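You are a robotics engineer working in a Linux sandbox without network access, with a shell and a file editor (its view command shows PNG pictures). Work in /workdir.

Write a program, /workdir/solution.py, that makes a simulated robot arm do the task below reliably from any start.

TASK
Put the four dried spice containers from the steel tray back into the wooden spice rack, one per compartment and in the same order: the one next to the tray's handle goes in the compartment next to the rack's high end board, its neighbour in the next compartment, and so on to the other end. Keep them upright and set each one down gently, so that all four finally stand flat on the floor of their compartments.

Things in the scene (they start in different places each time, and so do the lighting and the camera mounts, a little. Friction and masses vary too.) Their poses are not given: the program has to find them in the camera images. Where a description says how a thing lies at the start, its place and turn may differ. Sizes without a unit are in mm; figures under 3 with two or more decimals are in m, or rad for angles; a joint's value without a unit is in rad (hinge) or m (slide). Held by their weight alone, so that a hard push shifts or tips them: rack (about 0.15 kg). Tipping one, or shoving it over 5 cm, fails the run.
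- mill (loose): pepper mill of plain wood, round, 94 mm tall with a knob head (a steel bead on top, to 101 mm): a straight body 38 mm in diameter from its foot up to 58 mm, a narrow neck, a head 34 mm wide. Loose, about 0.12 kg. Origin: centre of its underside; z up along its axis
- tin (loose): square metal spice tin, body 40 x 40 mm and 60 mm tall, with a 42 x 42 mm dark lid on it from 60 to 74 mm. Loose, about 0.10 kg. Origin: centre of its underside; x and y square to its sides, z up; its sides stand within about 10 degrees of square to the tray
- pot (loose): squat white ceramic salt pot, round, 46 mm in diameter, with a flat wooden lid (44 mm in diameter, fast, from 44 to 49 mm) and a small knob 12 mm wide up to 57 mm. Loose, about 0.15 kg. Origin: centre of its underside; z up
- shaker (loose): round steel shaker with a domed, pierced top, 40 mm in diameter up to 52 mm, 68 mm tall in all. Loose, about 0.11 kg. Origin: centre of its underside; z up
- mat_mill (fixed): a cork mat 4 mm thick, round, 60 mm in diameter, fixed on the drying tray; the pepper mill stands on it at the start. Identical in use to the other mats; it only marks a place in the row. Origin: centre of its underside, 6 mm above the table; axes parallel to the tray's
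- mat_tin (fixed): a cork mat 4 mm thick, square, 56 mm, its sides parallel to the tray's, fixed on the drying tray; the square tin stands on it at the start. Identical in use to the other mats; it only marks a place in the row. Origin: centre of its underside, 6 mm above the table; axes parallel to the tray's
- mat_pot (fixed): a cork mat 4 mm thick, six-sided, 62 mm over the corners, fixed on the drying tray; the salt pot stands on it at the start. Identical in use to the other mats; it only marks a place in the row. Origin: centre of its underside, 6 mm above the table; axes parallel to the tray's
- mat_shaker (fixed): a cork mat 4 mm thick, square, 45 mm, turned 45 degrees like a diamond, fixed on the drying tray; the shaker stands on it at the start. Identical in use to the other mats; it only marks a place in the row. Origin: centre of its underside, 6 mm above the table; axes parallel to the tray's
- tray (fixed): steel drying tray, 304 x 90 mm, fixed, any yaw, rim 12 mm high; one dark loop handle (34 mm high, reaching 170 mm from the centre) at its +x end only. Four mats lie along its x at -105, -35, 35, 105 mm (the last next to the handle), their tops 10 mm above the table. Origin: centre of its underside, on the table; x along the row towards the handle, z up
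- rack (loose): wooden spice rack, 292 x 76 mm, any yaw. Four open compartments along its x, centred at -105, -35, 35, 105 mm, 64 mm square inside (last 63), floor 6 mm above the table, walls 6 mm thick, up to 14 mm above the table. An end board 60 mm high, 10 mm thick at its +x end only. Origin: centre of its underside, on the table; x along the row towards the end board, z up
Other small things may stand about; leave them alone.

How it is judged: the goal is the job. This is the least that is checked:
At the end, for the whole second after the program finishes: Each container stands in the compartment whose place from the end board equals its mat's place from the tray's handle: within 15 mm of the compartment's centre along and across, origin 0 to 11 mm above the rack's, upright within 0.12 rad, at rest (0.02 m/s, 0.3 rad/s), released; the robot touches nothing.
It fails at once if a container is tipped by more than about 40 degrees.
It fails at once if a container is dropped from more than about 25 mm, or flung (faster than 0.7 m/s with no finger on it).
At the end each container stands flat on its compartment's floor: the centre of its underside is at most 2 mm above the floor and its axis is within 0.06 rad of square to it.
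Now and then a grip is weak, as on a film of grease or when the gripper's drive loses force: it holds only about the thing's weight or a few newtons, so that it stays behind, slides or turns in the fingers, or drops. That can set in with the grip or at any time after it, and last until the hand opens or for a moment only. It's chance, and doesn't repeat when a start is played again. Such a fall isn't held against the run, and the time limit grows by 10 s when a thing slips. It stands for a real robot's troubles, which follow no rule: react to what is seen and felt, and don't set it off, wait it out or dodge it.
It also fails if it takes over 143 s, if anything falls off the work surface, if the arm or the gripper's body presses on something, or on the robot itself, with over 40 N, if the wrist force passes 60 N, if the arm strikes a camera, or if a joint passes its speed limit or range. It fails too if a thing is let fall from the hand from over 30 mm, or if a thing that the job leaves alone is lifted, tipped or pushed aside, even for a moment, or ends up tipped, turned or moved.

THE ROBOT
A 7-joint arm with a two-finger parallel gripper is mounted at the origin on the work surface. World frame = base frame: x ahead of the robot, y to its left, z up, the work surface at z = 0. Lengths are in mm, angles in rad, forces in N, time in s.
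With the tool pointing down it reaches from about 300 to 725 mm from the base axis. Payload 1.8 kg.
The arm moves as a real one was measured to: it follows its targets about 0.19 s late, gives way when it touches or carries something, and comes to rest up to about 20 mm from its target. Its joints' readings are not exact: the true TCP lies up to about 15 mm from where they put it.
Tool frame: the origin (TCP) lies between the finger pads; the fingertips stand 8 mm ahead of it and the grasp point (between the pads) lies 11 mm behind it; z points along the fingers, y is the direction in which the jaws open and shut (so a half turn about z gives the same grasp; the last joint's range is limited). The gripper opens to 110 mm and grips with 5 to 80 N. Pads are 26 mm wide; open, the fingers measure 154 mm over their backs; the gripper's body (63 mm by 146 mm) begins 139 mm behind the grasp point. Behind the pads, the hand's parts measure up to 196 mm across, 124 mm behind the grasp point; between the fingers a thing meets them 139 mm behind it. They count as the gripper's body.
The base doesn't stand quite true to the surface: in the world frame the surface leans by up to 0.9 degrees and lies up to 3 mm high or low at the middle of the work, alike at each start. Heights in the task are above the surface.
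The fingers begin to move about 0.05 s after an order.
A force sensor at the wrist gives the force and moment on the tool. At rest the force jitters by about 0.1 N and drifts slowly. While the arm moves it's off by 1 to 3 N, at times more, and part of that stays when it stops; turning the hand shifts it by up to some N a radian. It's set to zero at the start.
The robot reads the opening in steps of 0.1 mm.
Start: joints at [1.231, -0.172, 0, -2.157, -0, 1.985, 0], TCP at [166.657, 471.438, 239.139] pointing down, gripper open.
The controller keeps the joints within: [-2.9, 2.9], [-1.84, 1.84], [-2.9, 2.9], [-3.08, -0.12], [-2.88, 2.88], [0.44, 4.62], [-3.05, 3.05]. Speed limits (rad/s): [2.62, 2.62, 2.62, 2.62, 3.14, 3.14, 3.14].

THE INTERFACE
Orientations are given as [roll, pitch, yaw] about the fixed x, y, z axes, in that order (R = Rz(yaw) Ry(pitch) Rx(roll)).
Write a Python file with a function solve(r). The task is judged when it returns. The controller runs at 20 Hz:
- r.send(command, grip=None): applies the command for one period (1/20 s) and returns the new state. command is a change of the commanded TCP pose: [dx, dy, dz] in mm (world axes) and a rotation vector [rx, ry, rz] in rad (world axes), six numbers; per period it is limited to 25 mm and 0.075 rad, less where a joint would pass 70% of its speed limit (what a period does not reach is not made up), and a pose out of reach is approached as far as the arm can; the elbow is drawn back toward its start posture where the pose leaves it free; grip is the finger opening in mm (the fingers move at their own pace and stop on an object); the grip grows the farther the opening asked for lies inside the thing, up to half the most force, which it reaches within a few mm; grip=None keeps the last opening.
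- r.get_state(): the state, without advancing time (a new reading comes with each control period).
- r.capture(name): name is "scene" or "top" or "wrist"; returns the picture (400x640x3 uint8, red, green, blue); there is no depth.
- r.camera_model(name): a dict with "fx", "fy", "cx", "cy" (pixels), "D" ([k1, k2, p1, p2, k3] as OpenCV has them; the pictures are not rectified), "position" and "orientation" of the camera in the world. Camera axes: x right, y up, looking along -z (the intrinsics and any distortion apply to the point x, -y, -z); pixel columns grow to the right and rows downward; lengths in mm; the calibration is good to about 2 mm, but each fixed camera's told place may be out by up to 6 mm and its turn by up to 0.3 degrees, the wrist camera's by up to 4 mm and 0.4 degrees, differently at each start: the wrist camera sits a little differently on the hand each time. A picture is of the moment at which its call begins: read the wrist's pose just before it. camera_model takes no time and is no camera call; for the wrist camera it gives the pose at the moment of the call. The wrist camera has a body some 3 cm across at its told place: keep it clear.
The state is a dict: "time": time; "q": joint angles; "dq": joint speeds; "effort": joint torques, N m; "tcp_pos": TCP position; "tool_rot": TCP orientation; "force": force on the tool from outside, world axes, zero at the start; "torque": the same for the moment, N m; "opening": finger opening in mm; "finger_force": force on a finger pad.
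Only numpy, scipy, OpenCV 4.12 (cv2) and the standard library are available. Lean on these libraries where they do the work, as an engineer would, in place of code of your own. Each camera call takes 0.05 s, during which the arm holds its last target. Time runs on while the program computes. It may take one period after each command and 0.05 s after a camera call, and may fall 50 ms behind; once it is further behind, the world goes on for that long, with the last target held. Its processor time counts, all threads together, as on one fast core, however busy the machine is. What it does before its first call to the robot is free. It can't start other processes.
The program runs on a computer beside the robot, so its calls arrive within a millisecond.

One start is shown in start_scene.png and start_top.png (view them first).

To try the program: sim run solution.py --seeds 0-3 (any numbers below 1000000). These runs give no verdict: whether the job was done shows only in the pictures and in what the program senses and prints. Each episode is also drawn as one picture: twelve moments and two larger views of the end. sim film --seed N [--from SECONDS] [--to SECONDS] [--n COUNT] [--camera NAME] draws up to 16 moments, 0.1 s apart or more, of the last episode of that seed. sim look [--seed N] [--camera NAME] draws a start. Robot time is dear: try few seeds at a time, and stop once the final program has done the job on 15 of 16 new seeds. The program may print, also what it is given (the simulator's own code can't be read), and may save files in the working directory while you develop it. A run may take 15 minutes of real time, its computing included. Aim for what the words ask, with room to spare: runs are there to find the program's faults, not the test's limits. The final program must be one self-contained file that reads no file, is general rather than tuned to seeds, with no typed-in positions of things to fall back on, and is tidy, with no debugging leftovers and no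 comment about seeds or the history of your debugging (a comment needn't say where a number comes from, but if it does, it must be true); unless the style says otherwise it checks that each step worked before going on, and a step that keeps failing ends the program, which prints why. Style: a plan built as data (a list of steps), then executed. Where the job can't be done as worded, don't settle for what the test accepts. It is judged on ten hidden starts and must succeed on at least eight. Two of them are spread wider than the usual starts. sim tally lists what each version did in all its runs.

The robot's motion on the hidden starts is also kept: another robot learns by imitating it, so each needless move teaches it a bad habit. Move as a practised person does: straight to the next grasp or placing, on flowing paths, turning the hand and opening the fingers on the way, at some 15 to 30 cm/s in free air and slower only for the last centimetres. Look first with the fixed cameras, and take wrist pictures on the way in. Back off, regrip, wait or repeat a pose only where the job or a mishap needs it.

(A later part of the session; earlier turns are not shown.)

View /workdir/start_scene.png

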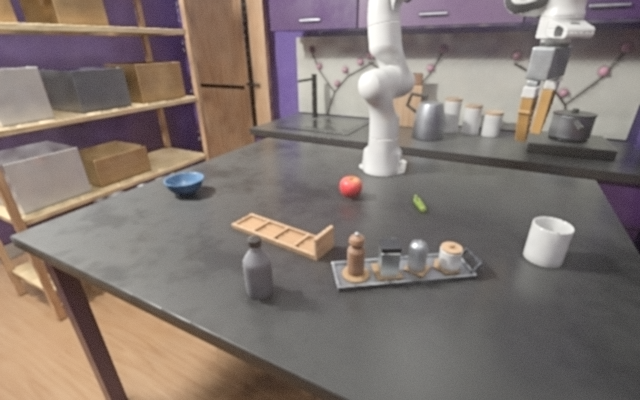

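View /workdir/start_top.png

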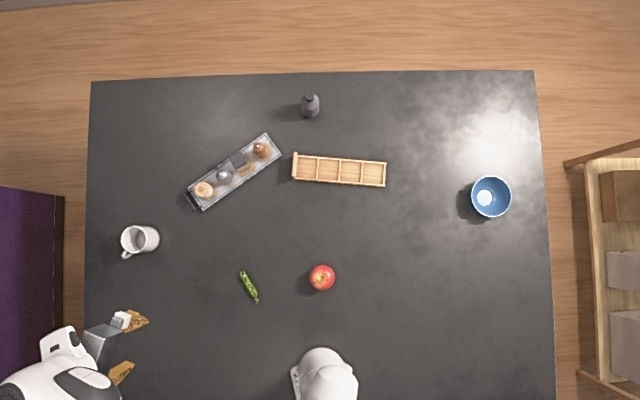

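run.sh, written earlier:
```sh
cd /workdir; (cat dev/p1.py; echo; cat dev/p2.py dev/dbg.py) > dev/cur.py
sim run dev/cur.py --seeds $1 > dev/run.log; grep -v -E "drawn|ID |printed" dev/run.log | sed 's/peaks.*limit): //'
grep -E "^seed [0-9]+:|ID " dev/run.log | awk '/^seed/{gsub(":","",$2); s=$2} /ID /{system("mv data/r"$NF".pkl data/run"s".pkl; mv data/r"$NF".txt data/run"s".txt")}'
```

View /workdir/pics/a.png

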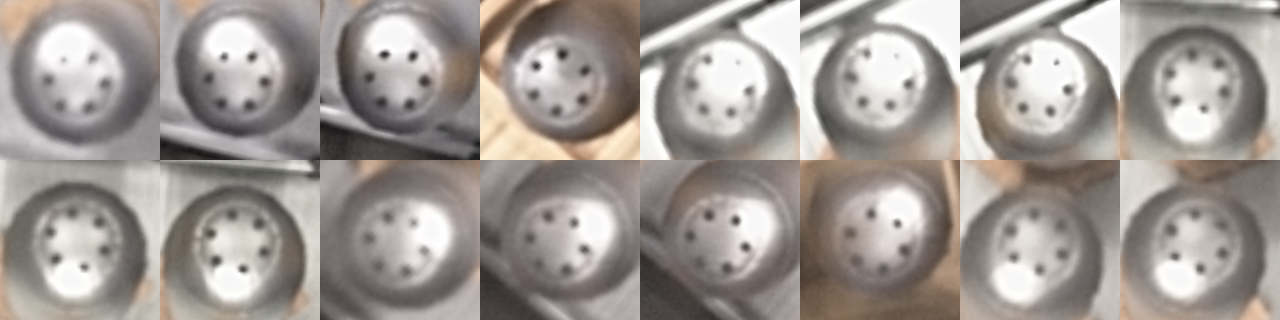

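```bash
cd /workdir; python3 - <<'E'
import sys; sys.path.insert(0,'dev')
from ed import F
f=F('dev/p1.py')
f.cut("    square: bool = False","KINDS =",'''    symmetry: float = 0.0  # the turn about its axis after which it looks the same; 0 for any
    square: bool = False

    @property
    def radius(self):
        return self.width * (0.62 if self.square else 0.5)

    @property
    def turns(self):
        return np.linspace(0, self.symmetry, 10, endpoint=False) if self.symmetry else (0,)


SHAKER_HOLES = [Part(lathe((1.3, 0), sides=6) + centre, DARK) for centre in lathe((7.1, 68), sides=6)]
''')
f.rep("42, 74, 30, square=True)","42, 74, 30, np.pi / 2, square=True)")
f.rep("(10, 66), (2, 68)), ANY)],","(10, 66), (2, 68)), ANY)] + SHAKER_HOLES,")
f.rep("40, 68, 29)","40, 68, 29, np.pi / 3)")
f.rep("along = np.arange(spacing / 2, ends[-1], spacing)","count = max(6, round(ends[-1] / spacing))\n            along = (np.arange(count) + 0.5) * ends[-1] / count")
f.save()
f=F('dev/p2.py')
f.cut("    @property\n    def usual_hold","    def solids","")
f.rep("self.place_goal(item, item.usual_hold)","self.place_goal(item)")
f.rep("self.place_goal(item, item.local)","self.place_goal(item)")
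f.cut("    def place_goal","    def _roomiest",'''    def place_goal(self, item):
        yaw = self.rack.hand_yaw + wrap(self.rack.pose.yaw - self.rack.hand_yaw, np.pi)
        along, _, depth = item.local.p if item is self.held else (0, 0, item.kind.grip_height)
        return np.r_[level(*self.rack.pose((item.slot, 0, RACK_FLOOR)), yaw)((-along, 0, depth)), 0, 0, yaw]

''')
f.cut("    def _fit_upright","    def check_placed",'''    def see_standing(self, item, view, reach):
        """Fit a standing container to a wrist picture; True if it is there."""
        turns = (-0.1, 0, 0.1) if item.seen else np.radians(range(-12, 13, 4)) if item.kind.square else item.kind.turns
        score, pose = fit_upright(view, item.kind, item.pose, reach, turns if item.kind.symmetry else (0,))
        DBG('  item', item.name, score, (item.support.pose.inv() @ pose).p - (item.slot, 0, 0), (item.support.pose.inv() @ pose).yaw)
        if score > FITS:
            item.local, item.seen = item.support.pose.inv() @ pose, True
        return score > FITS

    def see_held(self, view, tool):
        """Allow for the held container having slid down in the fingers; True if it has."""
        item = self.held
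        pose, parts = tool @ item.local, item.kind.parts
        still, _ = view.search(parts, pose, nudge_grid(0.7, 0.7, dz=(-2, -1, 0, 1, 2)), view.blocked, 3, 1)
        moved, seen = view.search(parts, pose, nudge_grid(0.7, 0.7, dz=range(-44, -3)), view.blocked, 3, 1)
        slid = moved > max(still + 0.08, FITS)
        DBG('  held', item.name, self.arm.state['time'], still, moved, pose.p[2] - seen.p[2], 'SLID' if slid else '')
        if slid:
            item.local = Pose(item.local.p + (0, 0, pose.p[2] - seen.p[2]), item.local.R)
        LOG('fit', item.kind.parts, tool @ item.local, view.blocked)
        return slid

''')
f.rep("class Fixture:",'''def fit_upright(view, kind, guess, reach, turns):
    """Fit a container that stands near a guess: (score, pose)."""
    _, pose = view.search(kind.parts, guess, nudge_grid(reach, 1, dyaw=turns), view.blocked, 4, 1, reluctance=4e-4)
    spread = (3, 3, 0.1, 1e-4, 1e-4, 0.1 if kind.symmetry else 1e-4)
    score, pose = view.refine(kind.parts, pose, pose, spread, view.blocked, (1.5, 1.5), 3)
    LOG('fit', kind.parts, pose, view.blocked)
    return score, pose


class Fixture:''')
f.rep("        self.hand_yaw = support.hand_yaw\n","        self.hand_yaw, self.seen = support.hand_yaw, False\n")
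f.rep("self.see_standing(item, view, 12)","self.see_standing(item, view, 9)")
f.rep("        turns = np.radians(range(0, 90, 10)) if item.kind.square else (0,)\n",""); f.rep("for yaw in turns:","for yaw in item.kind.turns:")
f.cut("        along, _, depth = tool.inv()(item.pose.p)","    def place(self",'''        seen = tool.inv() @ item.pose
        centred = Pose((seen.p[0], 0, seen.p[2]), FLIP if item.kind.square else seen.R)
        score, pose = fit_upright(view, item.kind, tool @ centred, 4, (-0.2, -0.1, 0, 0.1, 0.2) if item.kind.symmetry else (0,))
        DBG('  hold', score, seen.p[0], seen.p[2], tool.inv()(pose.p))
        item.support, item.local, self.held = None, tool.inv() @ pose if score > FITS else centred, item

''')
f.cut("        for attempt in range(TRIES):","        else:\n            raise Failure(f\"the {item.name} keeps",'''        for attempt in range(TRIES):
            self.lower(item, look, None if attempt else on_lift)
            if self.height_left(item) > 5:
                look(False)
            DBG('  touched', arm.state['time'], self.height_left(item), arm.at[:2] - self.place_goal(item)[:2])
            clear_of_walls = np.linalg.norm(arm.at[:2] - self.place_goal(item)[:2]) < 4
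            if self.height_left(item) < 5 or attempt and clear_of_walls:
                break
''')
f.save()
E
cat > dev/t6.py <<'E'
import sys,pickle,time; sys.path.insert(0,'/workdir/dev')
from p1 import *
LOG=DBG=lambda *a:None
exec(open('dev/p2.py').read())
np.set_printoptions(precision=2,suppress=True,linewidth=170)
res={}; tm=[]
for n in range(4,15):
    L,_=pickle.load(open(f'/workdir/data/run{n}.pkl','rb'))
    txt=[l.split() for l in open(f'/workdir/data/run{n}.txt') if l.split()[0] in('fix','item','held','hold')]; i=0
    for k,a in L:
        if k=='pic': pic=a
        if k=='fit':
            w=txt[i]; i+=1
            if w[0]=='fix': fx=(len(a[0]),Pose(*a[1]))
            if w[0]!='item': continue
            v=View(pic[0],pic[1]); v.blocked=np.unpackbits(a[2]).reshape(400,640); pose=Pose(*a[1]); kind=KINDS[w[1]]
            turns=kind.turns if not kind.square else (-.1,0,.1)
            t=time.time(); s,q=fit_upright(v,kind,pose.nudged([3,-2,0,0,0,0]),9,turns); tm.append(time.time()-t)
            tool=Pose(*pic[2]); g=pose.p+tool.R[:,0]*70
            s2,_=fit_upright(v,kind,Pose(g,pose.R),9,turns)
            d=np.linalg.norm(q.p-pose.p)
            if d>2: print(n,pic[4],w[1],'moved',(fx[1].inv()(q.p)).round(1),s)
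            res.setdefault((w[1],fx[0]),[]).append((s,s2))
for k,v in sorted(res.items()): v=np.array(v); print(k,len(v),np.sort(v[:,0])[:4],np.percentile(v[:,1],[50,90,100]))
print(max(tm))
E
python3 dev/t6.py
```

```text
4 26.6417 shaker moved [-107.9   -3.     9.9] 0.5653380751609802
4 31.0917 shaker moved [-105.6    8.5    6.1] 0.41959208250045776
10 3.5667 shaker moved [-107.     7.1   10. ] 0.5275000929832458
10 3.9667 shaker moved [-105.5    6.5   10. ] 0.46243956685066223
12 29.425 shaker moved [92.6  7.3  7.2] 0.4774067997932434
13 24.9083 shaker moved [112.6  13.    9.9] 0.4641839861869812
('mill', 6) 33 [0.52 0.54 0.55 0.55] [0.34 0.5  0.55]
('mill', 8) 11 [0.51 0.52 0.55 0.55] [0.34 0.41 0.43]
('pot', 6) 33 [0.69 0.69 0.7  0.7 ] [0.48 0.61 0.62]
('pot', 8) 11 [0.55 0.56 0.61 0.62] [0.43 0.55 0.57]
('shaker', 6) 33 [0.46 0.46 0.53 0.57] [0.29 0.44 0.56]
('shaker', 8) 10 [0.42 0.48 0.65 0.65] [0.28 0.42 0.47]
('tin', 6) 33 [0.67 0.67 0.67 0.69] [0.53 0.58 0.64]
('tin', 8) 11 [0.62 0.66 0.67 0.69] [0.7  0.74 0.74]
0.019775390625
```

```bash
cd /workdir; python3 - <<'E'
s=open('dev/t6.py').read()
s=s.replace("            if d>2: print","            if d>2: out.append(np.vstack([crop(v,kind,p) for p in (q,pose)]))\n            if d>2: print")
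s=s.replace("res={};","""from viz import overlay
def crop(v,kind,q):
    u=(v.project(q((0,0,50)))*5).astype(int); return overlay(v,[(kind.parts,q,v.blocked,(0,255,0))],5)[u[1]-190:u[1]+190,u[0]-160:u[0]+160]
out=[];res={};""")
s+="\nif out: cv2.imwrite('pics/a.png',np.hstack(out)[...,::-1])"
open('dev/t6.py','w').write(s)
E
python3 dev/t6.py >/dev/null
```

View /workdir/pics/a.png

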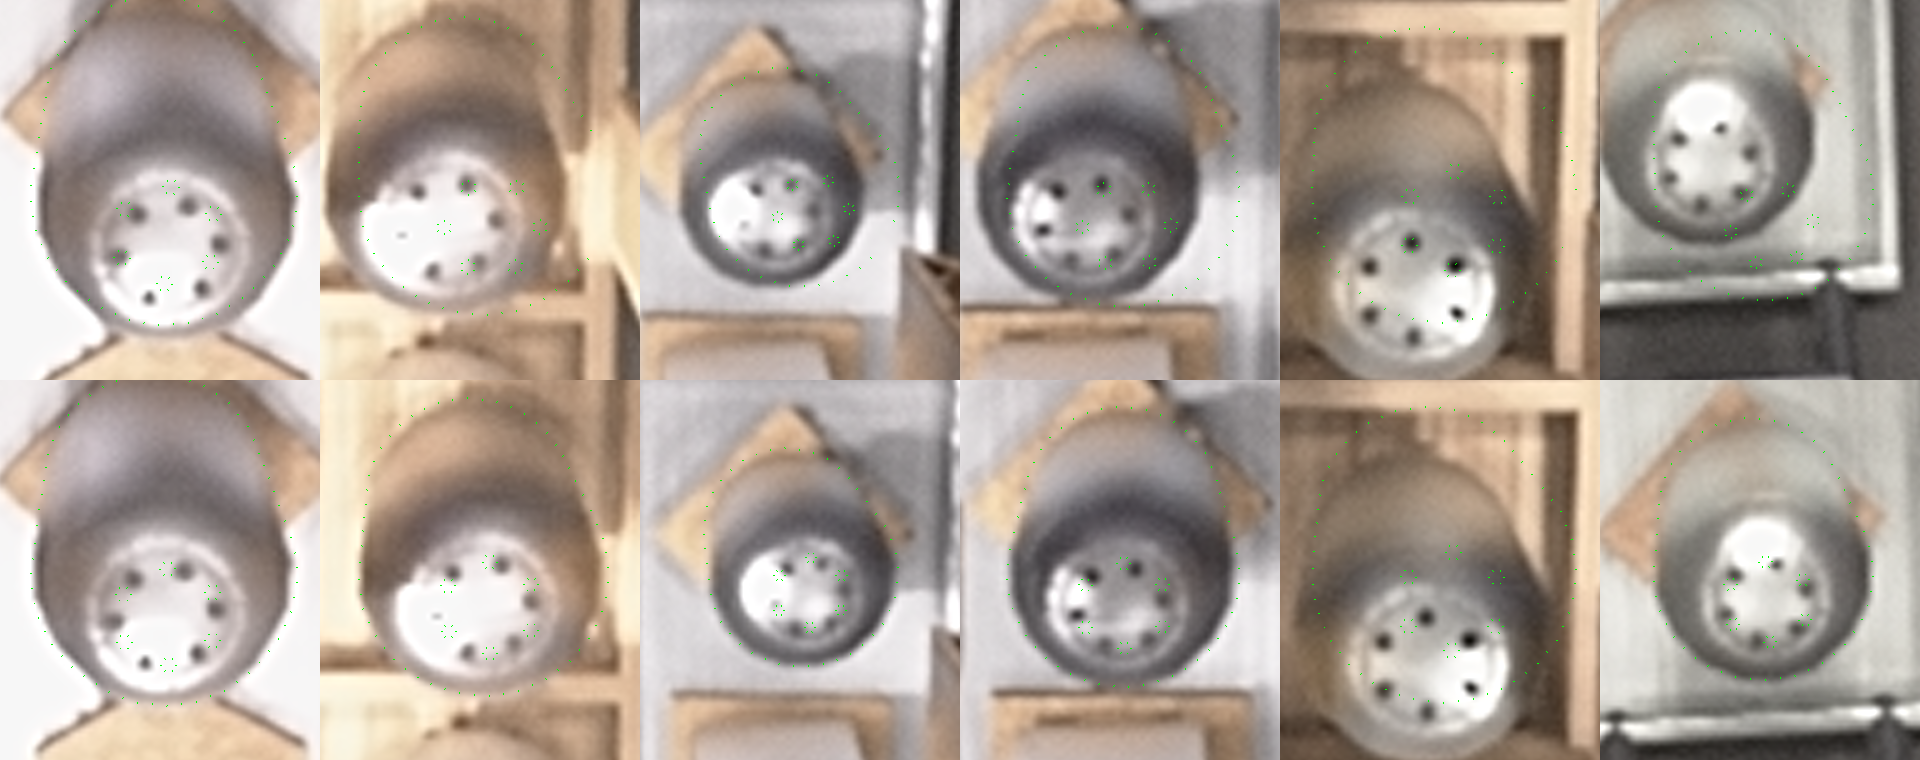

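```bash
cd /workdir; python3 - <<'E'
import sys; sys.path.insert(0,'dev')
from ed import F
f=F('dev/p1.py')
f.rep("self.symmetry, 10,","self.symmetry, 8,")
f.rep("    mat: np.ndarray\n","    mat: np.ndarray\n    wooden: np.ndarray  # points of its top that are wood\n    plain: np.ndarray  # and points that are not\n")
f.rep("lathe((30, 6), (30, 10)), 38","lathe((30, 6), (30, 10)), lathe((11, 91)), lathe((2.5, 100)), 38")
f.rep("box((-28, 28), (-28, 28), (6, 10)), 42","box((-28, 28), (-28, 28), (6, 10)), NOWHERE, lathe((8, 74), (17, 74)), 42")
f.rep("sides=6), 46","sides=6), lathe((10, 49), (18, 49)), NOWHERE, 46")
f.rep("sides=4), 40","sides=4), NOWHERE, lathe((4, 68), (10, 66)), 40")
f.rep("SHAKER_HOLES =","NOWHERE = np.zeros((0, 3))\nSHAKER_HOLES =")
f.save()
f=F('dev/p2.py')
f.cut("def fit_upright","class Fixture",'''def colour_mismatch(view, kind, pose):
    """From 0 to 1: how far the colours of a container's top at this pose are from what they should be."""
    return max(abs(woodiness(sample(view.image, view.project(pose(points))[None])).mean() - wanted)
               for points, wanted in ((kind.wooden, 1), (kind.plain, 0)) if len(points))


def fit_upright(view, kind, guesses, reach):
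    """Fit a container that stands near one of the guesses: (score, pose)."""
    slight_turns = (0,) if not kind.symmetry or len(guesses) > 1 else (-0.2, -0.1, 0, 0.1, 0.2)
    nudges = nudge_grid(reach, 1, dyaw=slight_turns)
    _, pose = max((view.search(kind.parts, guess, nudges, view.blocked, 4, 1, reluctance=4e-4) for guess in guesses),
                  key=lambda fit: fit[0])
    spread = (3, 3, 0.1, 1e-4, 1e-4, 0.1 if kind.symmetry else 1e-4)
    score, pose = view.refine(kind.parts, pose, pose, spread, view.blocked, (1.5, 1.5), 3)
    LOG('fit', kind.parts, pose, view.blocked)
    return score - 0.5 * max(0.0, colour_mismatch(view, kind, pose) - 0.3), pose


''')
f.cut("        turns = (-0.1, 0, 0.1) if item.seen","        DBG('  item'",'''        turns = (0,) if item.seen or item.kind.square else item.kind.turns
        score, pose = fit_upright(view, item.kind, [item.pose @ level(0, 0, yaw=yaw) for yaw in turns], reach)
''')
f.rep("tool @ centred, 4, (-0.2, -0.1, 0, 0.1, 0.2) if item.kind.symmetry else (0,))","[tool @ centred], 4)")
f.save()
s=open('dev/t6.py').read()
s=s.replace("turns=kind.turns if not kind.square else (-.1,0,.1)","turns=kind.turns if not kind.square else (0,); gs=lambda p:[p@level(0,0,yaw=y) for y in turns]")
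s=s.replace("pose.nudged([3,-2,0,0,0,0]),9,turns","gs(pose.nudged([3,-2,0,0,0,0])),9").replace("Pose(g,pose.R),9,turns","gs(Pose(g,pose.R)),9")
open('dev/t6.py','w').write(s)
E
python3 dev/t6.py
```

```text
12 29.425 shaker moved [92.7  8.5  7.2] 0.46800485253334045
('mill', 6) 33 [0.52 0.54 0.55 0.55] [-0.01  0.19  0.33]
('mill', 8) 11 [0.51 0.52 0.55 0.55] [0.01 0.08 0.09]
('pot', 6) 33 [0.69 0.69 0.7  0.7 ] [0.47 0.6  0.62]
('pot', 8) 11 [0.55 0.56 0.61 0.62] [0.28 0.45 0.49]
('shaker', 6) 33 [0.66 0.67 0.67 0.67] [0.14 0.3  0.32]
('shaker', 8) 10 [0.47 0.65 0.68 0.69] [0.17 0.27 0.3 ]
('tin', 6) 33 [0.67 0.67 0.67 0.69] [0.3  0.36 0.48]
('tin', 8) 11 [0.62 0.66 0.67 0.69] [0.42 0.67 0.74]
0.05021214485168457
```

```bash
cd /workdir; python3 - <<'E'
import sys; sys.path.insert(0,'dev')
from ed import F
f=F('dev/p2.py')
f.rep("""                fits.append(view.search(item.kind.parts, guess, nudge_grid(16, 2), 0 * known, 5, 1.5, known))
""","""                score, pose = view.search(item.kind.parts, guess, nudges, nothing, 5, 1.2, known)
                fits.append((score - 0.5 * colour_mismatch(view, item.kind, pose), pose))
""")
f.rep("        fits = []\n","        fits, nudges, nothing = [], nudge_grid(15, 1.5), np.zeros_like(known)\n")
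f.rep("        item.hand_yaw = self._roomiest_yaw(item)","        item.hand_yaw, item.seen = self._roomiest_yaw(item), True")
f.save()
E
bash dev/run.sh 12,13,15-24 | grep -v -E "all four" | paste - - ; python3 dev/sum.py 12 13 $(seq 15 24) | sed 's/hold [^|]*| //'
```

```text
seed 12: ran (31.59 s, 0.49 s of it while the program computed)	  {'wrist_N': 5.72, 'joint_speed': 0.28}
seed 13: ran (32.56 s, 0.51 s of it while the program computed)	  {'wrist_N': 7.56, 'joint_speed': 0.56}
seed 15: ran (35.88 s, 0.68 s of it while the program computed)	  {'wrist_N': 8.12, 'joint_speed': 0.28}
seed 16: ran (33.37 s, 0.62 s of it while the program computed)	  {'wrist_N': 8.61, 'joint_speed': 0.21}
seed 17: ran (33.92 s, 0.52 s of it while the program computed)	  {'wrist_N': 6.03, 'joint_speed': 0.45}
seed 18: ran (29.8 s, 0.45 s of it while the program computed)	  {'wrist_N': 6.5, 'joint_speed': 0.26}
seed 19: ran (39.93 s, 0.58 s of it while the program computed)	  {'wrist_N': 7.3, 'joint_speed': 0.28}
seed 20: ran (37.87 s, 0.57 s of it while the program computed)	  {'wrist_N': 7.35, 'joint_speed': 0.35}
seed 21: ran (29.48 s, 0.53 s of it while the program computed)	  {'wrist_N': 5.05, 'joint_speed': 0.29}
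seed 22: ran (38.5 s, 0.5 s of it while the program computed)	  {'wrist_N': 6.88, 'joint_speed': 0.25}
seed 23: ran (36.52 s, 0.62 s of it while the program computed)	  {'wrist_N': 5.7, 'joint_speed': 0.3}
seed 24: ran (35.88 s, 0.68 s of it while the program computed)	  {'wrist_N': 9.24, 'joint_speed': 0.24}
12 run	
== seed 12
  wall [-0.66 -1.8] | touched 8.24 2.15 [-0.32 0.06] | item mill 0.67 [1.6 -0.62 5.0] 0.01
  wall [1.7 0.35] | touched 14.94 0.65 [2.7 2.0] | item tin 0.76 [-3.7 0.47 5.5] 3.12
  wall [-0.33 -0.67] | touched 21.59 0.61 [3.4 1.3] | item pot 0.66 [-4.1 2.1 6.5] -0.00
  wall [-1.0 0.84] | touched 28.79 -1.57 [2.2 0.32] | item shaker 0.71 [-1.7 1.6 7.4] 0.03
  min {'fix': 0.78, 'item': 0.66, 'hold': 0.62}
== seed 13
  wall [0.15 -2.0] | touched 7.96 2.24 [-1.2 1.6] | item mill 0.58 [5.7 0.09 3.7] -0.00
  wall [1.8 -0.61] | touched 14.91 0.94 [-0.31 1.1] | item tin 0.78 [1.5 -1.2 5.0] 3.12
  wall [0.99 -0.77] | touched 21.91 2.09 [1.5 1.2] | item pot 0.65 [-1.5 -1.2 7.2] -0.02
  wall [1.9 -0.03] | touched 29.76 1.27 [2.7 2.0] | item shaker 0.72 [-3.7 -1.5 9.5] 0.76
  min {'fix': 0.7, 'item': 0.56, 'hold': 0.57}
== seed 15
  wall [3.4 0.18] | touched 8.78 -0.64 [0.25 -0.59] | item tin 0.68 [1.6 -0.11 5.5] -0.04
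  wall [1.00 0.57] | touched 17.03 0.25 [1.4 -0.08] | item shaker 0.71 [-0.12 0.86 5.8] -2.74
  wall [4.0 -1.2] | touched 25.23 0.04 [1.8 -0.80] | item mill 0.56 [0.26 0.07 6.3] 3.12
  wall [-1.5 -1.7] | touched 33.08 0.14 [0.98 -0.27] | item pot 0.69 [1.3 -0.25 7.3] 3.13
  min {'fix': 0.47, 'item': 0.53, 'hold': 0.37}
== seed 16
  wall [1.8 0.73] | touched 7.72 -0.76 [-0.65 -0.17] | item pot 0.73 [0.81 0.74 6.0] -3.12
  wall [3.8 1.5] | touched 14.97 -0.20 [1.5 0.29] | item tin 0.70 [-2.4 -0.32 6.1] 3.14
  wall [3.5 -0.46] | touched 21.97 0.09 [2.0 0.48] | item shaker 0.68 [-0.43 -2.3 5.9] -2.78
  wall [0.93 -1.7] | touched 30.62 2.02 [0.61 -0.38] | item mill 0.59 [0.06 -0.12 7.2] -3.14
  min {'fix': 0.74, 'item': 0.59, 'hold': 0.63}
== seed 17
  wall [3.4 -1.6] | touched 8.82 0.06 [-2.3 1.3] | item mill 0.55 [-2.3 1.6 5.8] -3.13
  wall [4.8 -0.16] | touched 16.67 1.33 [0.91 0.70] | item pot 0.68 [1.1 -0.78 6.1] 3.12
  wall [0.31 -2.9] | touched 23.42 1.92 [3.4 0.16] | item shaker 0.72 [2.9 -2.5 6.2] -2.96
  wall [2.3 -0.86] | touched 31.12 0.37 [-1.3 1.2] | item tin 0.74 [-1.5 -0.14 6.0] -0.03
  min {'fix': 0.7, 'item': 0.54, 'hold': 0.54}
== seed 18
  wall [3.6 2.0] | touched 8.80 2.06 [3.8 1.8] | item pot 0.64 [1.7 -0.46 4.0] -3.13
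  wall [0.08 1.7] | touched 14.55 0.21 [1.9 2.2] | item tin 0.65 [4.7 0.56 7.8] 0.01
  wall [3.2 0.52] | touched 21.05 1.27 [-0.74 -0.38] | item shaker 0.74 [-2.2 -0.68 5.3] -3.03
  wall [-0.06 1.0] | touched 27.00 1.15 [2.4 -0.23] | item mill 0.59 [0.15 -0.98 6.7] 3.14
  min {'fix': 0.65, 'item': 0.53, 'hold': 0.55}
== seed 19
  wall [2.2 -1.6] | touched 10.98 1.11 [3.1 0.16] | item pot 0.60 [2.3 -1.2 3.8] -3.13
  wall [0.20 1.6] | touched 19.23 -0.32 [2.6 1.5] | item shaker 0.73 [4.2 0.32 8.6] 3.12
  wall [0.92 0.47] | touched 27.93 -0.32 [2.8 1.1] | item tin 0.72 [3.7 -0.14 6.8] -0.02
  wall [5.8 1.6] | touched 37.23 0.79 [3.6 0.32] | item mill 0.53 [1.0 -1.4 4.9] -3.14
  min {'fix': 0.48, 'item': 0.53, 'hold': 0.59}
== seed 20
  held tin 8.67 0.48 0.58 5.00 SLID
  wall [-1.4 -0.33] | touched 10.12 -6.00 [-0.14 0.33] | item tin 0.72 [1.3 -0.06 6.7] 3.14
  wall [-0.13 -1.9] | touched 18.52 1.51 [-1.3 -0.26] | item mill 0.58 [2.8 1.1 5.4] -3.13
  wall [-0.69 -0.50] | touched 26.62 0.78 [1.8 0.60] | item shaker 0.73 [-1.9 -0.64 8.3] -2.80
  wall [1.4 -1.3] | touched 35.12 -0.42 [0.04 -0.64] | item pot 0.68 [0.25 1.0 3.9] -3.13
  min {'fix': 0.62, 'item': 0.58, 'hold': 0.57}
== seed 21
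  wall [3.3 -2.2] | touched 7.98 2.07 [-0.09 0.80] | item shaker 0.72 [1.4 -0.93 6.4] 0.60
  wall [0.24 -1.6] | touched 13.98 0.49 [0.47 -2.7] | item tin 0.73 [0.49 1.3 6.1] -3.14
  wall [-0.69 -0.93] | touched 20.13 0.45 [0.44 -1.2] | item pot 0.70 [1.1 1.5 5.8] 0.02
  wall [1.1 -0.70] | touched 26.73 0.53 [2.8 -0.76] | item mill 0.54 [0.05 1.3 5.4] 0.02
  min {'fix': 0.74, 'item': 0.54, 'hold': 0.53}
== seed 22
  wall [2.5 -0.11] | touched 9.30 3.11 [2.4 0.28] | item pot 0.57 [-1.6 -2.9 6.8] 0.03
  wall [2.0 -0.59] | touched 18.00 2.52 [2.1 0.57] | item mill 0.52 [-0.36 -1.1 6.3] 0.04
  wall [1.7 -1.5] | touched 26.85 1.38 [1.3 -0.23] | item tin 0.74 [-0.50 -0.79 5.6] 0.02
  wall [1.0 -2.3] | touched 35.75 0.65 [1.2 -0.39] | item shaker 0.73 [-1.4 -1.7 4.7] 0.22
  min {'fix': 0.67, 'item': 0.52, 'hold': 0.57}
== seed 23
  wall [2.2 0.66] | touched 8.37 2.72 [2.8 -0.76] | item tin 0.75 [2.7 2.8 4.4] -3.13
  wall [1.4 -1.7] | touched 17.32 0.67 [2.9 -1.1] | item mill 0.56 [0.66 2.7 5.4] 0.02
  wall [0.96 -1.4] | touched 25.72 1.33 [2.4 -0.91] | item pot 0.60 [0.40 3.3 6.5] 0.03
  wall [-2.6 -2.7] | touched 33.77 1.67 [1.0 -0.55] | item shaker 0.75 [-0.01 0.82 7.4] 0.83
  min {'fix': 0.78, 'item': 0.56, 'hold': 0.49}
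== seed 24
  wall [1.7 -0.47] | touched 9.53 -0.17 [-0.21 -0.11] | item pot 0.74 [1.5 0.20 5.2] -3.13
  wall [0.78 -0.27] | touched 17.32 0.07 [1.0 0.81] | item shaker 0.72 [-1.0 0.14 5.6] -2.51
  wall [-2.1 0.02] | touched 24.73 -0.21 [1.3 0.19] | item tin 0.78 [-3.1 0.71 6.6] 3.14
  wall [-1.8 1.7] | touched 33.08 -4.45 [2.6 1.6] | item mill 0.65 [-2.5 0.49 8.1] -3.13
  min {'fix': 0.65, 'item': 0.64, 'hold': 0.63}
```

```bash
cd /workdir; python3 - <<'E'
import sys; sys.path.insert(0,'dev')
from ed import F
f=F('dev/p2.py')
f.rep("""            if left < 0.7 and push > (3 if left < 0 else 6) or left < 0 and self.height_left(item) < -6:
""","""            # In a weak grip the container rides up the fingers instead of pushing back.
            bottomed = left < 0 and self.height_left(item) + item.local.p[2] < item.kind.grip_height - 8
            if bottomed or left < 0.7 and push > (3 if left < 0 else 6):
""")
f.save()
E
cat > dev/inj.py <<'E'
class _Inj:
    def __init__(s,r): s.r=r; s.n=0; s.was=False; s.p=None; s.until=-1; s.done=False; s.k=int(abs(r.camera_model('top')['position'][2]*1000))
    def __getattr__(s,k): return getattr(s.r,k)
    def send(s,c,g=None):
        st=s.r.get_state(); held=st['finger_force']>30
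        if held and not s.was and st['time']>s.until+1: s.n+=1; s.p=st['tcp_pos']; s.w=st['opening']+2.8; s.t=st['time']
        s.was=held
        if s.n==_NTH and not s.done and held:
            d=np.linalg.norm((st['tcp_pos']-s.p)[:2])
            if _MODE=='stay' and st['time']>s.t+.1: s.done=True; s.until=st['time']+3
            if _MODE=='drop' and d>_DIST: s.done=True; s.until=st['time']+.2; DBG('INJECT',st['time'],st['tcp_pos'])
        if st['time']<s.until and g is not None:
            if g>s.w+5 and _MODE=='stay': s.until=st['time']
            else: g=s.w+(0.5 if _MODE=='stay' else 3)
        return s.r.send(c,g)
_s2=solve
def solve(r): _s2(_Inj(r))
E
sed -i 's#dev/dbg.py) >#dev/dbg.py; [ -n "$2" ] \&\& { echo "$2"; cat dev/inj.py; }) >#' dev/run.sh
bash dev/run.sh 18,21 "_MODE='stay';_NTH=1"; python3 dev/sum.py 18 21 | cut -c1-170; bash dev/run.sh 4,11,12,6 "_MODE='drop';_NTH=1;_DIST=100"; grep -A12 INJECT data/run{4,11,12,6}.txt | cut -c1-120
```

```text
seed 18: ran (17.21 s, 0.71 s of it while the program computed)
  {'wrist_N': 2.02, 'joint_speed': 0.3}
    the pot has slipped out of the fingers
    the pot is not between the fingers
    stopped: the pot does not stand upright anywhere near where it was lost
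seed 21: ran (13.27 s, 1.77 s of it while the program computed)
  {'wrist_N': 3.63, 'joint_speed': 0.23}
    the shaker has slipped out of the fingers
    stopped: the shaker does not stand upright anywhere near where it was lost
2 run
== seed 18
  held pot 8.03 0.30 0.39 35.00 SLID
MISHAP 8.53 the pot has slipped out of the fingers
  scan 0.47 [-123.0 -58.5 0.96]
MISHAP 13.40 the pot is not between the fingers
  scan 0.41 [-75.0 -45.0 1.4]
  min {'fix': 0.66, 'item': 0.45, 'hold': 0.7}
== seed 21
  held shaker 5.49 0.48 0.56 6.00 SLID
MISHAP 8.24 the shaker has slipped out of the fingers
  scan 0.32 [87.0 132.0 -0.20]
  min {'fix': 0.74, 'item': 0.63, 'hold': 0.61}
seed 4: ran (9.11 s, 0.71 s of it while the program computed)
  {'wrist_N': 3.1, 'joint_speed': 0.33}
    the mill has slipped out of the fingers
    stopped: the mill does not stand upright anywhere near where it was lost
seed 11: ran (33.98 s, 1.32 s of it while the program computed)
  {'wrist_N': 7.99, 'joint_speed': 0.52}
    the tin has slipped out of the fingers
    all four containers stand in the rack
seed 12: ran (10.68 s, 0.73 s of it while the program computed)
  {'wrist_N': 2.19, 'joint_speed': 0.27}
    the mill has slipped out of the fingers
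    stopped: the mill does not stand upright anywhere near where it was lost
seed 6: ran (11.07 s, 1.88 s of it while the program computed)
  {'wrist_N': 4.45, 'joint_speed': 0.2}
    the shaker has slipped out of the fingers
    stopped: the shaker does not stand upright anywhere near where it was lost
4 run
data/run4.txt:INJECT 5.33 [450.0 107.3 98.2]
data/run4.txt-MISHAP 5.67 the mill has slipped out of the fingers
data/run4.txt-arch 5.67 top 142.77 gate 41.77 cross 0.00 0.30 fall 0.61 0.00
data/run4.txt-arch 6.58 top 146.77 gate 42.02 cross 0.00 0.45 fall 0.28 0.43
data/run4.txt-  fix 7.62 0.78 [-2.8 -9.9 -1.5] -0.00 [-0.02 -0.00] z 6.24
data/run4.txt-  fix 7.62 0.79 [14.5 -9.1 0.23] 0.02 [-0.01 0.01] z 6.48
data/run4.txt-  scan 0.17 [42.0 -99.0 7.8]
--
data/run11.txt:INJECT 5.74 [463.8 -3.8 95.7]
data/run11.txt-  held tin 6.04 0.22 0.31 44.00 
data/run11.txt-  fix 6.04 0.80 [16.3 -9.5 -2.2] 0.02 [-0.01 0.01] z 3.41
data/run11.txt-MISHAP 6.09 the tin has slipped out of the fingers
data/run11.txt-arch 6.09 top 139.51 gate 98.51 cross 0.09 0.30 fall 0.67 0.00
data/run11.txt-arch 7.04 top 143.51 gate 39.90 cross 0.00 0.47 fall 0.28 0.43
data/run11.txt-  fix 8.09 0.77 [-3.4 -10.1 -1.7] 0.00 [-0.02 0.00] z 3.91
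data/run11.txt-  fix 8.09 0.83 [-1.5 -1.8 -0.46] -0.01 [-0.01 0.02] z 2.95
data/run11.txt-  scan 0.52 [-13.5 -3.0 4.5]
data/run11.txt-arch 8.09 top 143.51 gate 98.72 cross 0.00 0.43 fall 0.28 1.24
data/run11.txt-  item tin 0.61 [334.8 -93.4 -0.00] 0.28
data/run11.txt-  item tin 0.49 [335.8 -89.9 -0.01] 0.28
data/run11.txt-  item tin 0.53 [336.0 -87.5 -0.01] 0.27
--
data/run12.txt:INJECT 6.86 [564.0 48.3 87.9]
data/run12.txt-  held mill 7.21 0.29 0.56 30.00 SLID
data/run12.txt-  fix 7.21 0.81 [10.5 -10.6 -2.6] 0.01 [-0.00 -0.00] z 4.49
data/run12.txt-MISHAP 7.21 the mill has slipped out of the fingers
data/run12.txt-arch 7.21 top 140.80 gate 41.12 cross 0.00 0.30 fall 0.68 0.00
data/run12.txt-arch 8.16 top 144.80 gate 41.59 cross 0.00 0.57 fall 0.28 0.43
data/run12.txt-  fix 9.21 0.78 [0.83 -1.3 -0.44] -0.01 [-0.00 -0.00] z 4.04
data/run12.txt-  scan 0.12 [27.0 33.0 5.8]
--
data/run6.txt:INJECT 6.08 [585.0 -17.6 129.1]
data/run6.txt-  held shaker 6.53 0.32 0.29 4.00 
data/run6.txt-  fix 6.53 0.83 [8.7 -8.5 -2.9] 0.01 [-0.00 0.01] z 3.10
data/run6.txt-MISHAP 6.53 the shaker has slipped out of the fingers
data/run6.txt-arch 6.53 top 139.52 gate 97.10 cross 0.00 0.30 fall 0.54 0.00
data/run6.txt-arch 7.33 top 143.52 gate 40.43 cross 0.00 0.58 fall 0.28 0.43
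data/run6.txt-  fix 8.38 0.74 [-4.0 -6.4 -0.03] 0.01 [-0.01 0.00] z 5.92
data/run6.txt-  fix 8.38 0.76 [1.3 0.28 1.2] 0.00 [-0.00 0.01] z 4.27
data/run6.txt-  scan 0.27 [-43.5 0.00 1.2]
```

```bash
cd /workdir; cat > dev/last.py <<'E'
import sys,pickle,cv2,numpy as np
o=[]
for n in sys.argv[1:]:
    L,_=pickle.load(open(f'/workdir/data/run{n}.pkl','rb')); P=[a for k,a in L if k=='pic']
    P2=[p for p in P if p[3]>100 and p[4]>1]; o.append((P2 or P)[0 if P2 else -1][0])
while len(o)%3: o.append(0*o[0])
cv2.imwrite('/workdir/pics/a.png',np.vstack([np.hstack(o[i:i+3]) for i in range(0,len(o),3)])[...,::-1])
E
python3 dev/last.py 18 21 4 11 12 6; for n in 18 21 4 11 12 6; do cp data/run$n.pkl data/drop$n.pkl; done; grep -A8 gripped data/run18.txt | head -12; grep -A9 gripped data/run21.txt | head -12; cp pics/a.png pics/b.png; python3 dev/show.py 21 4.8 8; python3 dev/ts.py 21 4.9 6 | cut -c1-60,150-
```

View /workdir/pics/b.png

View /workdir/pics/a.png

```text
  gripped 5.28 43.01 39.94 [-0.29 -0.50 -1.5 -0.01 0.01 -0.00]
  hold 0.70 0.91 25.54 [1.5 0.43 25.5]
arch 5.28 top 146.73 gate 57.23 cross 0.47 2.10 fall 1.61 1.13
  held pot 5.88 0.64 0.68 8.00 
  held pot 7.43 0.28 0.27 11.00 
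  fix 7.43 0.78 [10.3 -7.6 -0.50] 0.01 [-0.01 -0.00] z 2.99
  held pot 7.83 0.34 0.30 4.00 
  fix 7.83 0.73 [-0.10 0.05 -0.57] 0.00 [-0.02 -0.00] z 2.42
    down 7.93 30.15 -0.32 [-3.4 -2.3]
--
  gripped 13.20 38.02 0.00 [1.2 -0.01 -2.5 -0.01 0.01 0.00]
MISHAP 13.40 the pot is not between the fingers
  gripped 4.94 37.12 40.00 [0.16 0.10 -1.7 -0.01 0.01 0.00]
  hold 0.61 0.24 27.35 [0.69 -0.83 27.3]
arch 4.94 top 92.54 gate 61.95 cross 0.29 1.40 fall 1.19 0.67
  held shaker 5.49 0.48 0.56 6.00 SLID
  held shaker 6.29 0.10 0.10 4.00 
  fix 6.29 0.83 [1.2 -13.6 -3.7] 0.02 [-0.01 0.01] z 3.54
  held shaker 6.69 0.26 0.28 36.00 
  fix 6.69 0.83 [-3.3 -0.00 -1.2] -0.00 [-0.01 0.01] z 2.34
    down 6.74 36.29 -0.10 [-3.3 5.4]
    down 6.79 30.72 -0.19 [-2.7 1.1]
4.99 ref [520.6  27.   45.6] at-ref [-0.   0.5 -2.9] [-0.6  40
5.04 ref [520.6  27.   48.1] at-ref [ 0.1  0.5 -5.4] [-0.5  40
5.09 ref [520.6  27.   51.8] at-ref [ 0.2  0.5 -9.1] [-0.5  40
5.14 ref [520.6  27.   56.5] at-ref [  0.5   0.5 -13.7] [-0..1 40
5.19 ref [520.6  27.   61.9] at-ref [  0.7   0.5 -18.8] [-0.9.3 2
5.24 ref [520.6  26.9  67.6] at-ref [  1.4   0.7 -23.9] [-0.0.1 0
5.29 ref [520.3  25.7  73.4] at-ref [  3.1   2.3 -27.9] [-0.0.3 0
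5.34 ref [519.4  22.9  78.9] at-ref [  5.8   5.7 -30.4] [-0.0.3 0
5.39 ref [518.1  18.4  83.9] at-ref [  8.5  10.7 -31.1] [-0.0.4 0
5.44 ref [515.3   9.2  89.6] at-ref [ 11.7  19.7 -31.5] [ 0..4 0
5.54 ref [511.7  -2.8  94.5] at-ref [ 14.3  27.  -23. ] [ 0.0.4 0
5.59 ref [509.  -12.1  96. ] at-ref [ 16.3  32.  -17.2] [ 0..4 0
5.64 ref [505.9 -22.3  96.9] at-ref [ 18.2  36.4 -11.1] [ 0..4 0
5.69 ref [502.6 -33.3  97.5] at-ref [19.5 39.8 -5.4] [ 0.2 -0
5.74 ref [499.2 -44.9  97.8] at-ref [20.1 42.2 -0.7] [ 0.2 -0
5.79 ref [495.6 -57.   98.1] at-ref [20.1 43.6  2.8] [ 0.2 -0
5.84 ref [491.8 -69.5  98.2] at-ref [19.3 44.3  4.9] [ 0.2 -0
5.89 ref [488.1 -82.2  98.3] at-ref [17.8 44.6  5.8] [ 0.2 - 0
5.94 ref [484.2 -95.   98.4] at-ref [15.6 44.6  5.7] [ 0.2 -0
5.99 ref [ 480.4 -107.8   98.5] at-ref [13.1 44.8  5. ] [ 0.0.4 0
```

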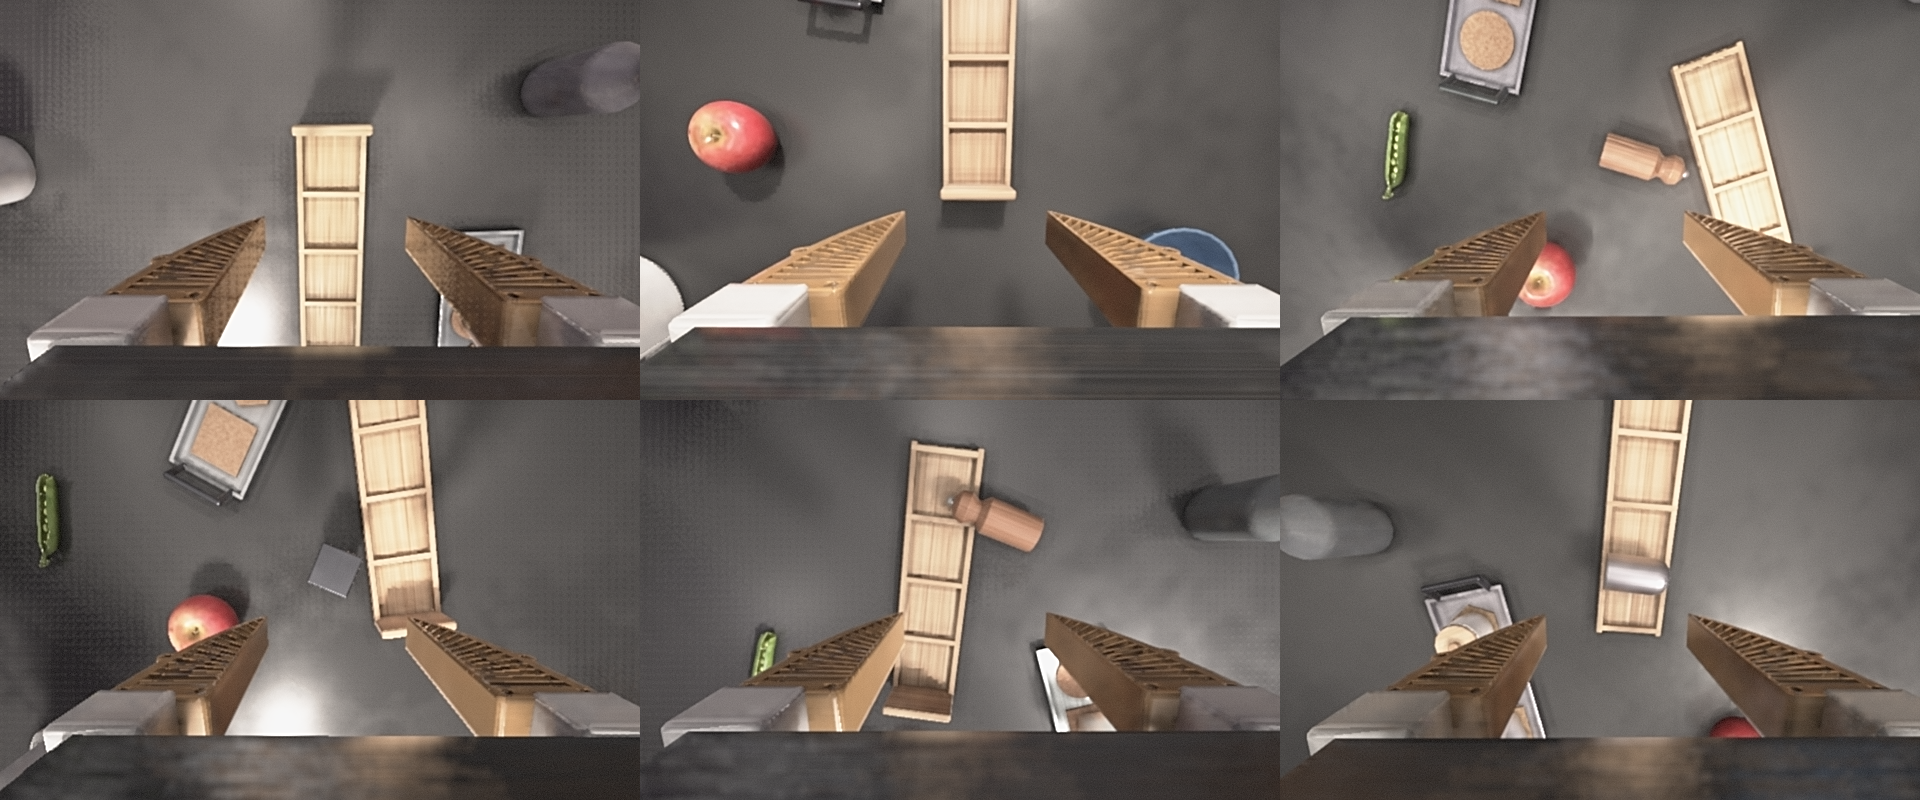

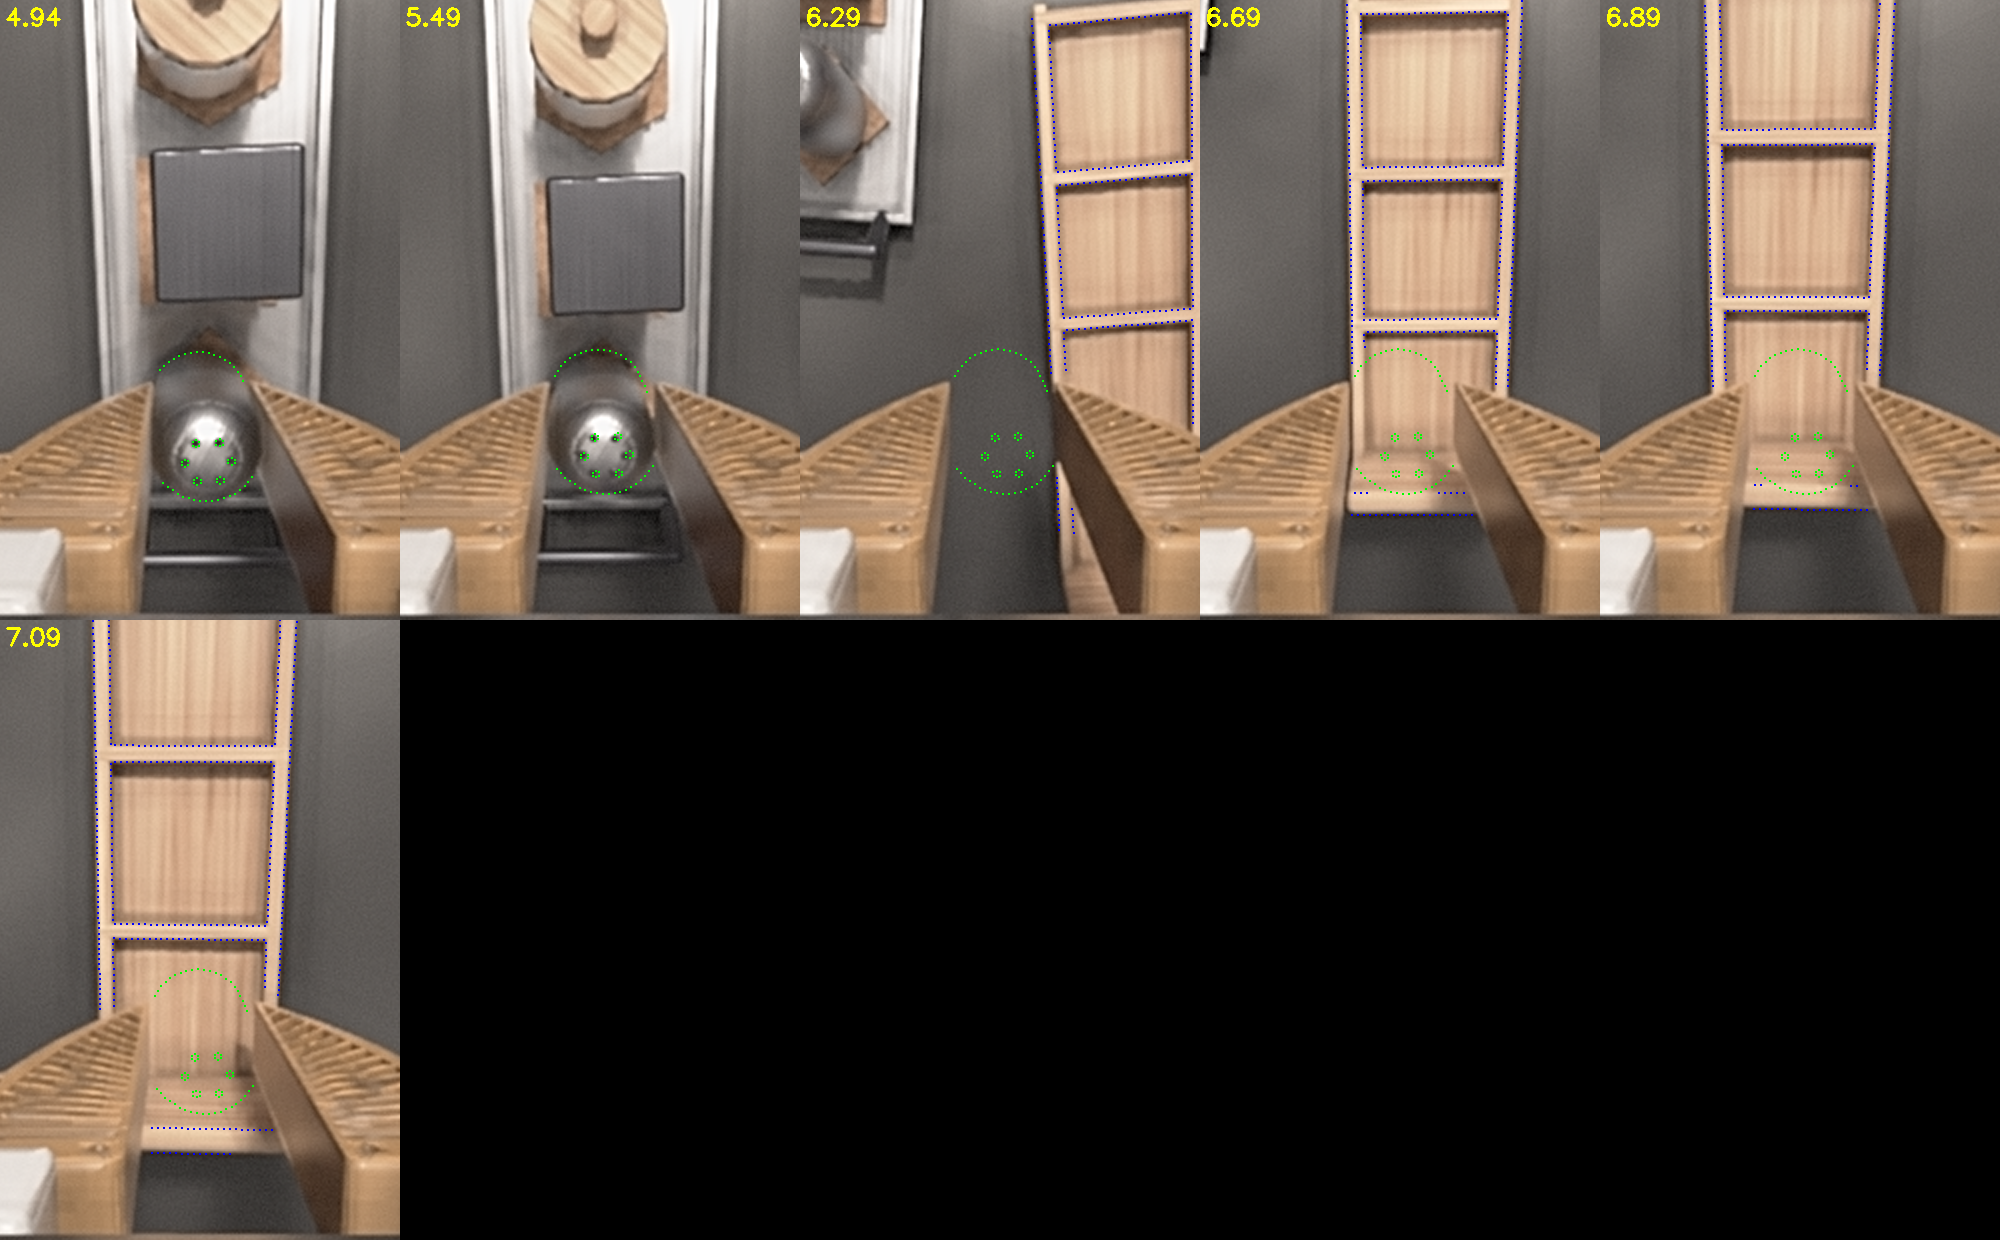

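```bash
cd /workdir; cat > dev/weak.py <<'E'
from dyn import *
for n in sys.argv[1:]:
    try: T=get(n)
    except Exception: continue
    run=[]; 
    for a in T:
        s=a[0]
        if s['finger_force']>0.01: run.append((s['time'],s['finger_force'],s['opening']))
        elif run:
            r=np.array(run); run=[]
            if len(r)>8 and r[4:-2,1].min()<35: print(n,'t %.1f-%.1f'%(r[0,0],r[-1,0]),'F',r[::4,1].round(1),'open',r[::8,2].round(1))
E
python3 dev/weak.py 0 1 2 3 5 7 8 9 10 13 14 15 16 17 19 20 22 23 24; grep -E "held|hold" data/run20.txt | head -7;  grep -E "held|hold" data/run24.txt | tail -6; grep -B22 "touched 33" data/run24.txt | grep down
```

```text
9 t 12.9-16.7 F [ 7.2 40.  40.  40.  40.  40.  32.2 18.5 18.5 18.5 18.5 18.5 18.5 18.5 18.5 18.5 18.5 18.5] open [38.5 37.2 37.2 36.6 37.4 37.4 37.4 37.4 37.4]
14 t 28.9-32.4 F [ 5.7 22.  21.2 21.2 21.2 21.2 21.2 21.2 21.2 21.2 21.2 21.2 21.2 21.2 21.2 21.2 21.2] open [36.5 35.1 35.1 35.1 35.1 35.1 35.1 35.1 35.1]
20 t 6.2-10.2 F [ 3.  40.  40.  40.   8.7  8.7  8.7  8.7  8.7  8.7  8.7  8.7  8.7  8.7  8.7  8.7  8.7  8.7  8.7] open [40.6 39.6 39.7 39.7 39.7 39.7 39.7 39.7 39.7 39.7]
24 t 29.0-33.1 F [ 6.7 40.  40.  40.  40.  40.  40.  40.  40.  40.  40.  40.  40.  40.  40.  40.  40.  40.  14.  25.6] open [36.5 35.2 35.2 35.2 35.2 35.2 35.2 35.2 35.2 35.7]
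  hold 0.62 -0.27 27.67 [-0.15 -0.18 27.7]
  held tin 6.92 0.70 0.64 4.00 
  held tin 8.67 0.48 0.58 5.00 SLID
  held tin 9.02 0.62 0.43 4.00 
  held tin 9.32 0.66 0.45 4.00 
  held tin 9.52 0.66 0.43 4.00 
  hold 0.57 -0.45 30.74 [0.25 0.88 30.7]
  hold 0.63 -0.99 30.39 [-1.0 0.11 30.4]
  held mill 29.68 0.61 0.60 4.00 
  held mill 31.23 0.62 0.62 4.00 
  held mill 31.62 0.63 0.62 4.00 
  held mill 32.12 0.63 0.62 4.00 
  held mill 32.33 0.62 0.61 4.00 
    down 32.12 21.01 -0.89 [-2.0 1.1]
    down 32.17 16.06 0.36 [-1.8 1.6]
    down 32.23 11.81 -0.14 [-1.8 1.7]
    down 32.33 5.85 0.21 [-1.2 0.52]
    down 32.38 4.37 -0.20 [-0.89 0.00]
    down 32.42 3.58 0.04 [-0.57 -0.51]
    down 32.48 3.34 0.06 [-0.09 -0.87]
    down 32.52 3.39 0.16 [0.37 -1.0]
    down 32.58 3.55 0.53 [0.82 -1.0]
    down 32.62 3.60 0.37 [1.2 -0.79]
    down 32.67 3.44 0.49 [1.4 -0.49]
    down 32.73 3.09 0.64 [1.5 -0.06]
    down 32.77 2.41 0.35 [1.6 0.37]
    down 32.83 1.49 0.03 [1.8 0.68]
    down 32.88 0.23 1.81 [1.8 0.89]
    down 32.92 -0.91 2.07 [2.1 1.3]
    down 32.98 -1.95 2.12 [2.4 1.5]
    down 33.02 -3.14 2.42 [2.6 1.6]
    down 33.08 -4.45 8.77 [2.6 1.6]
```

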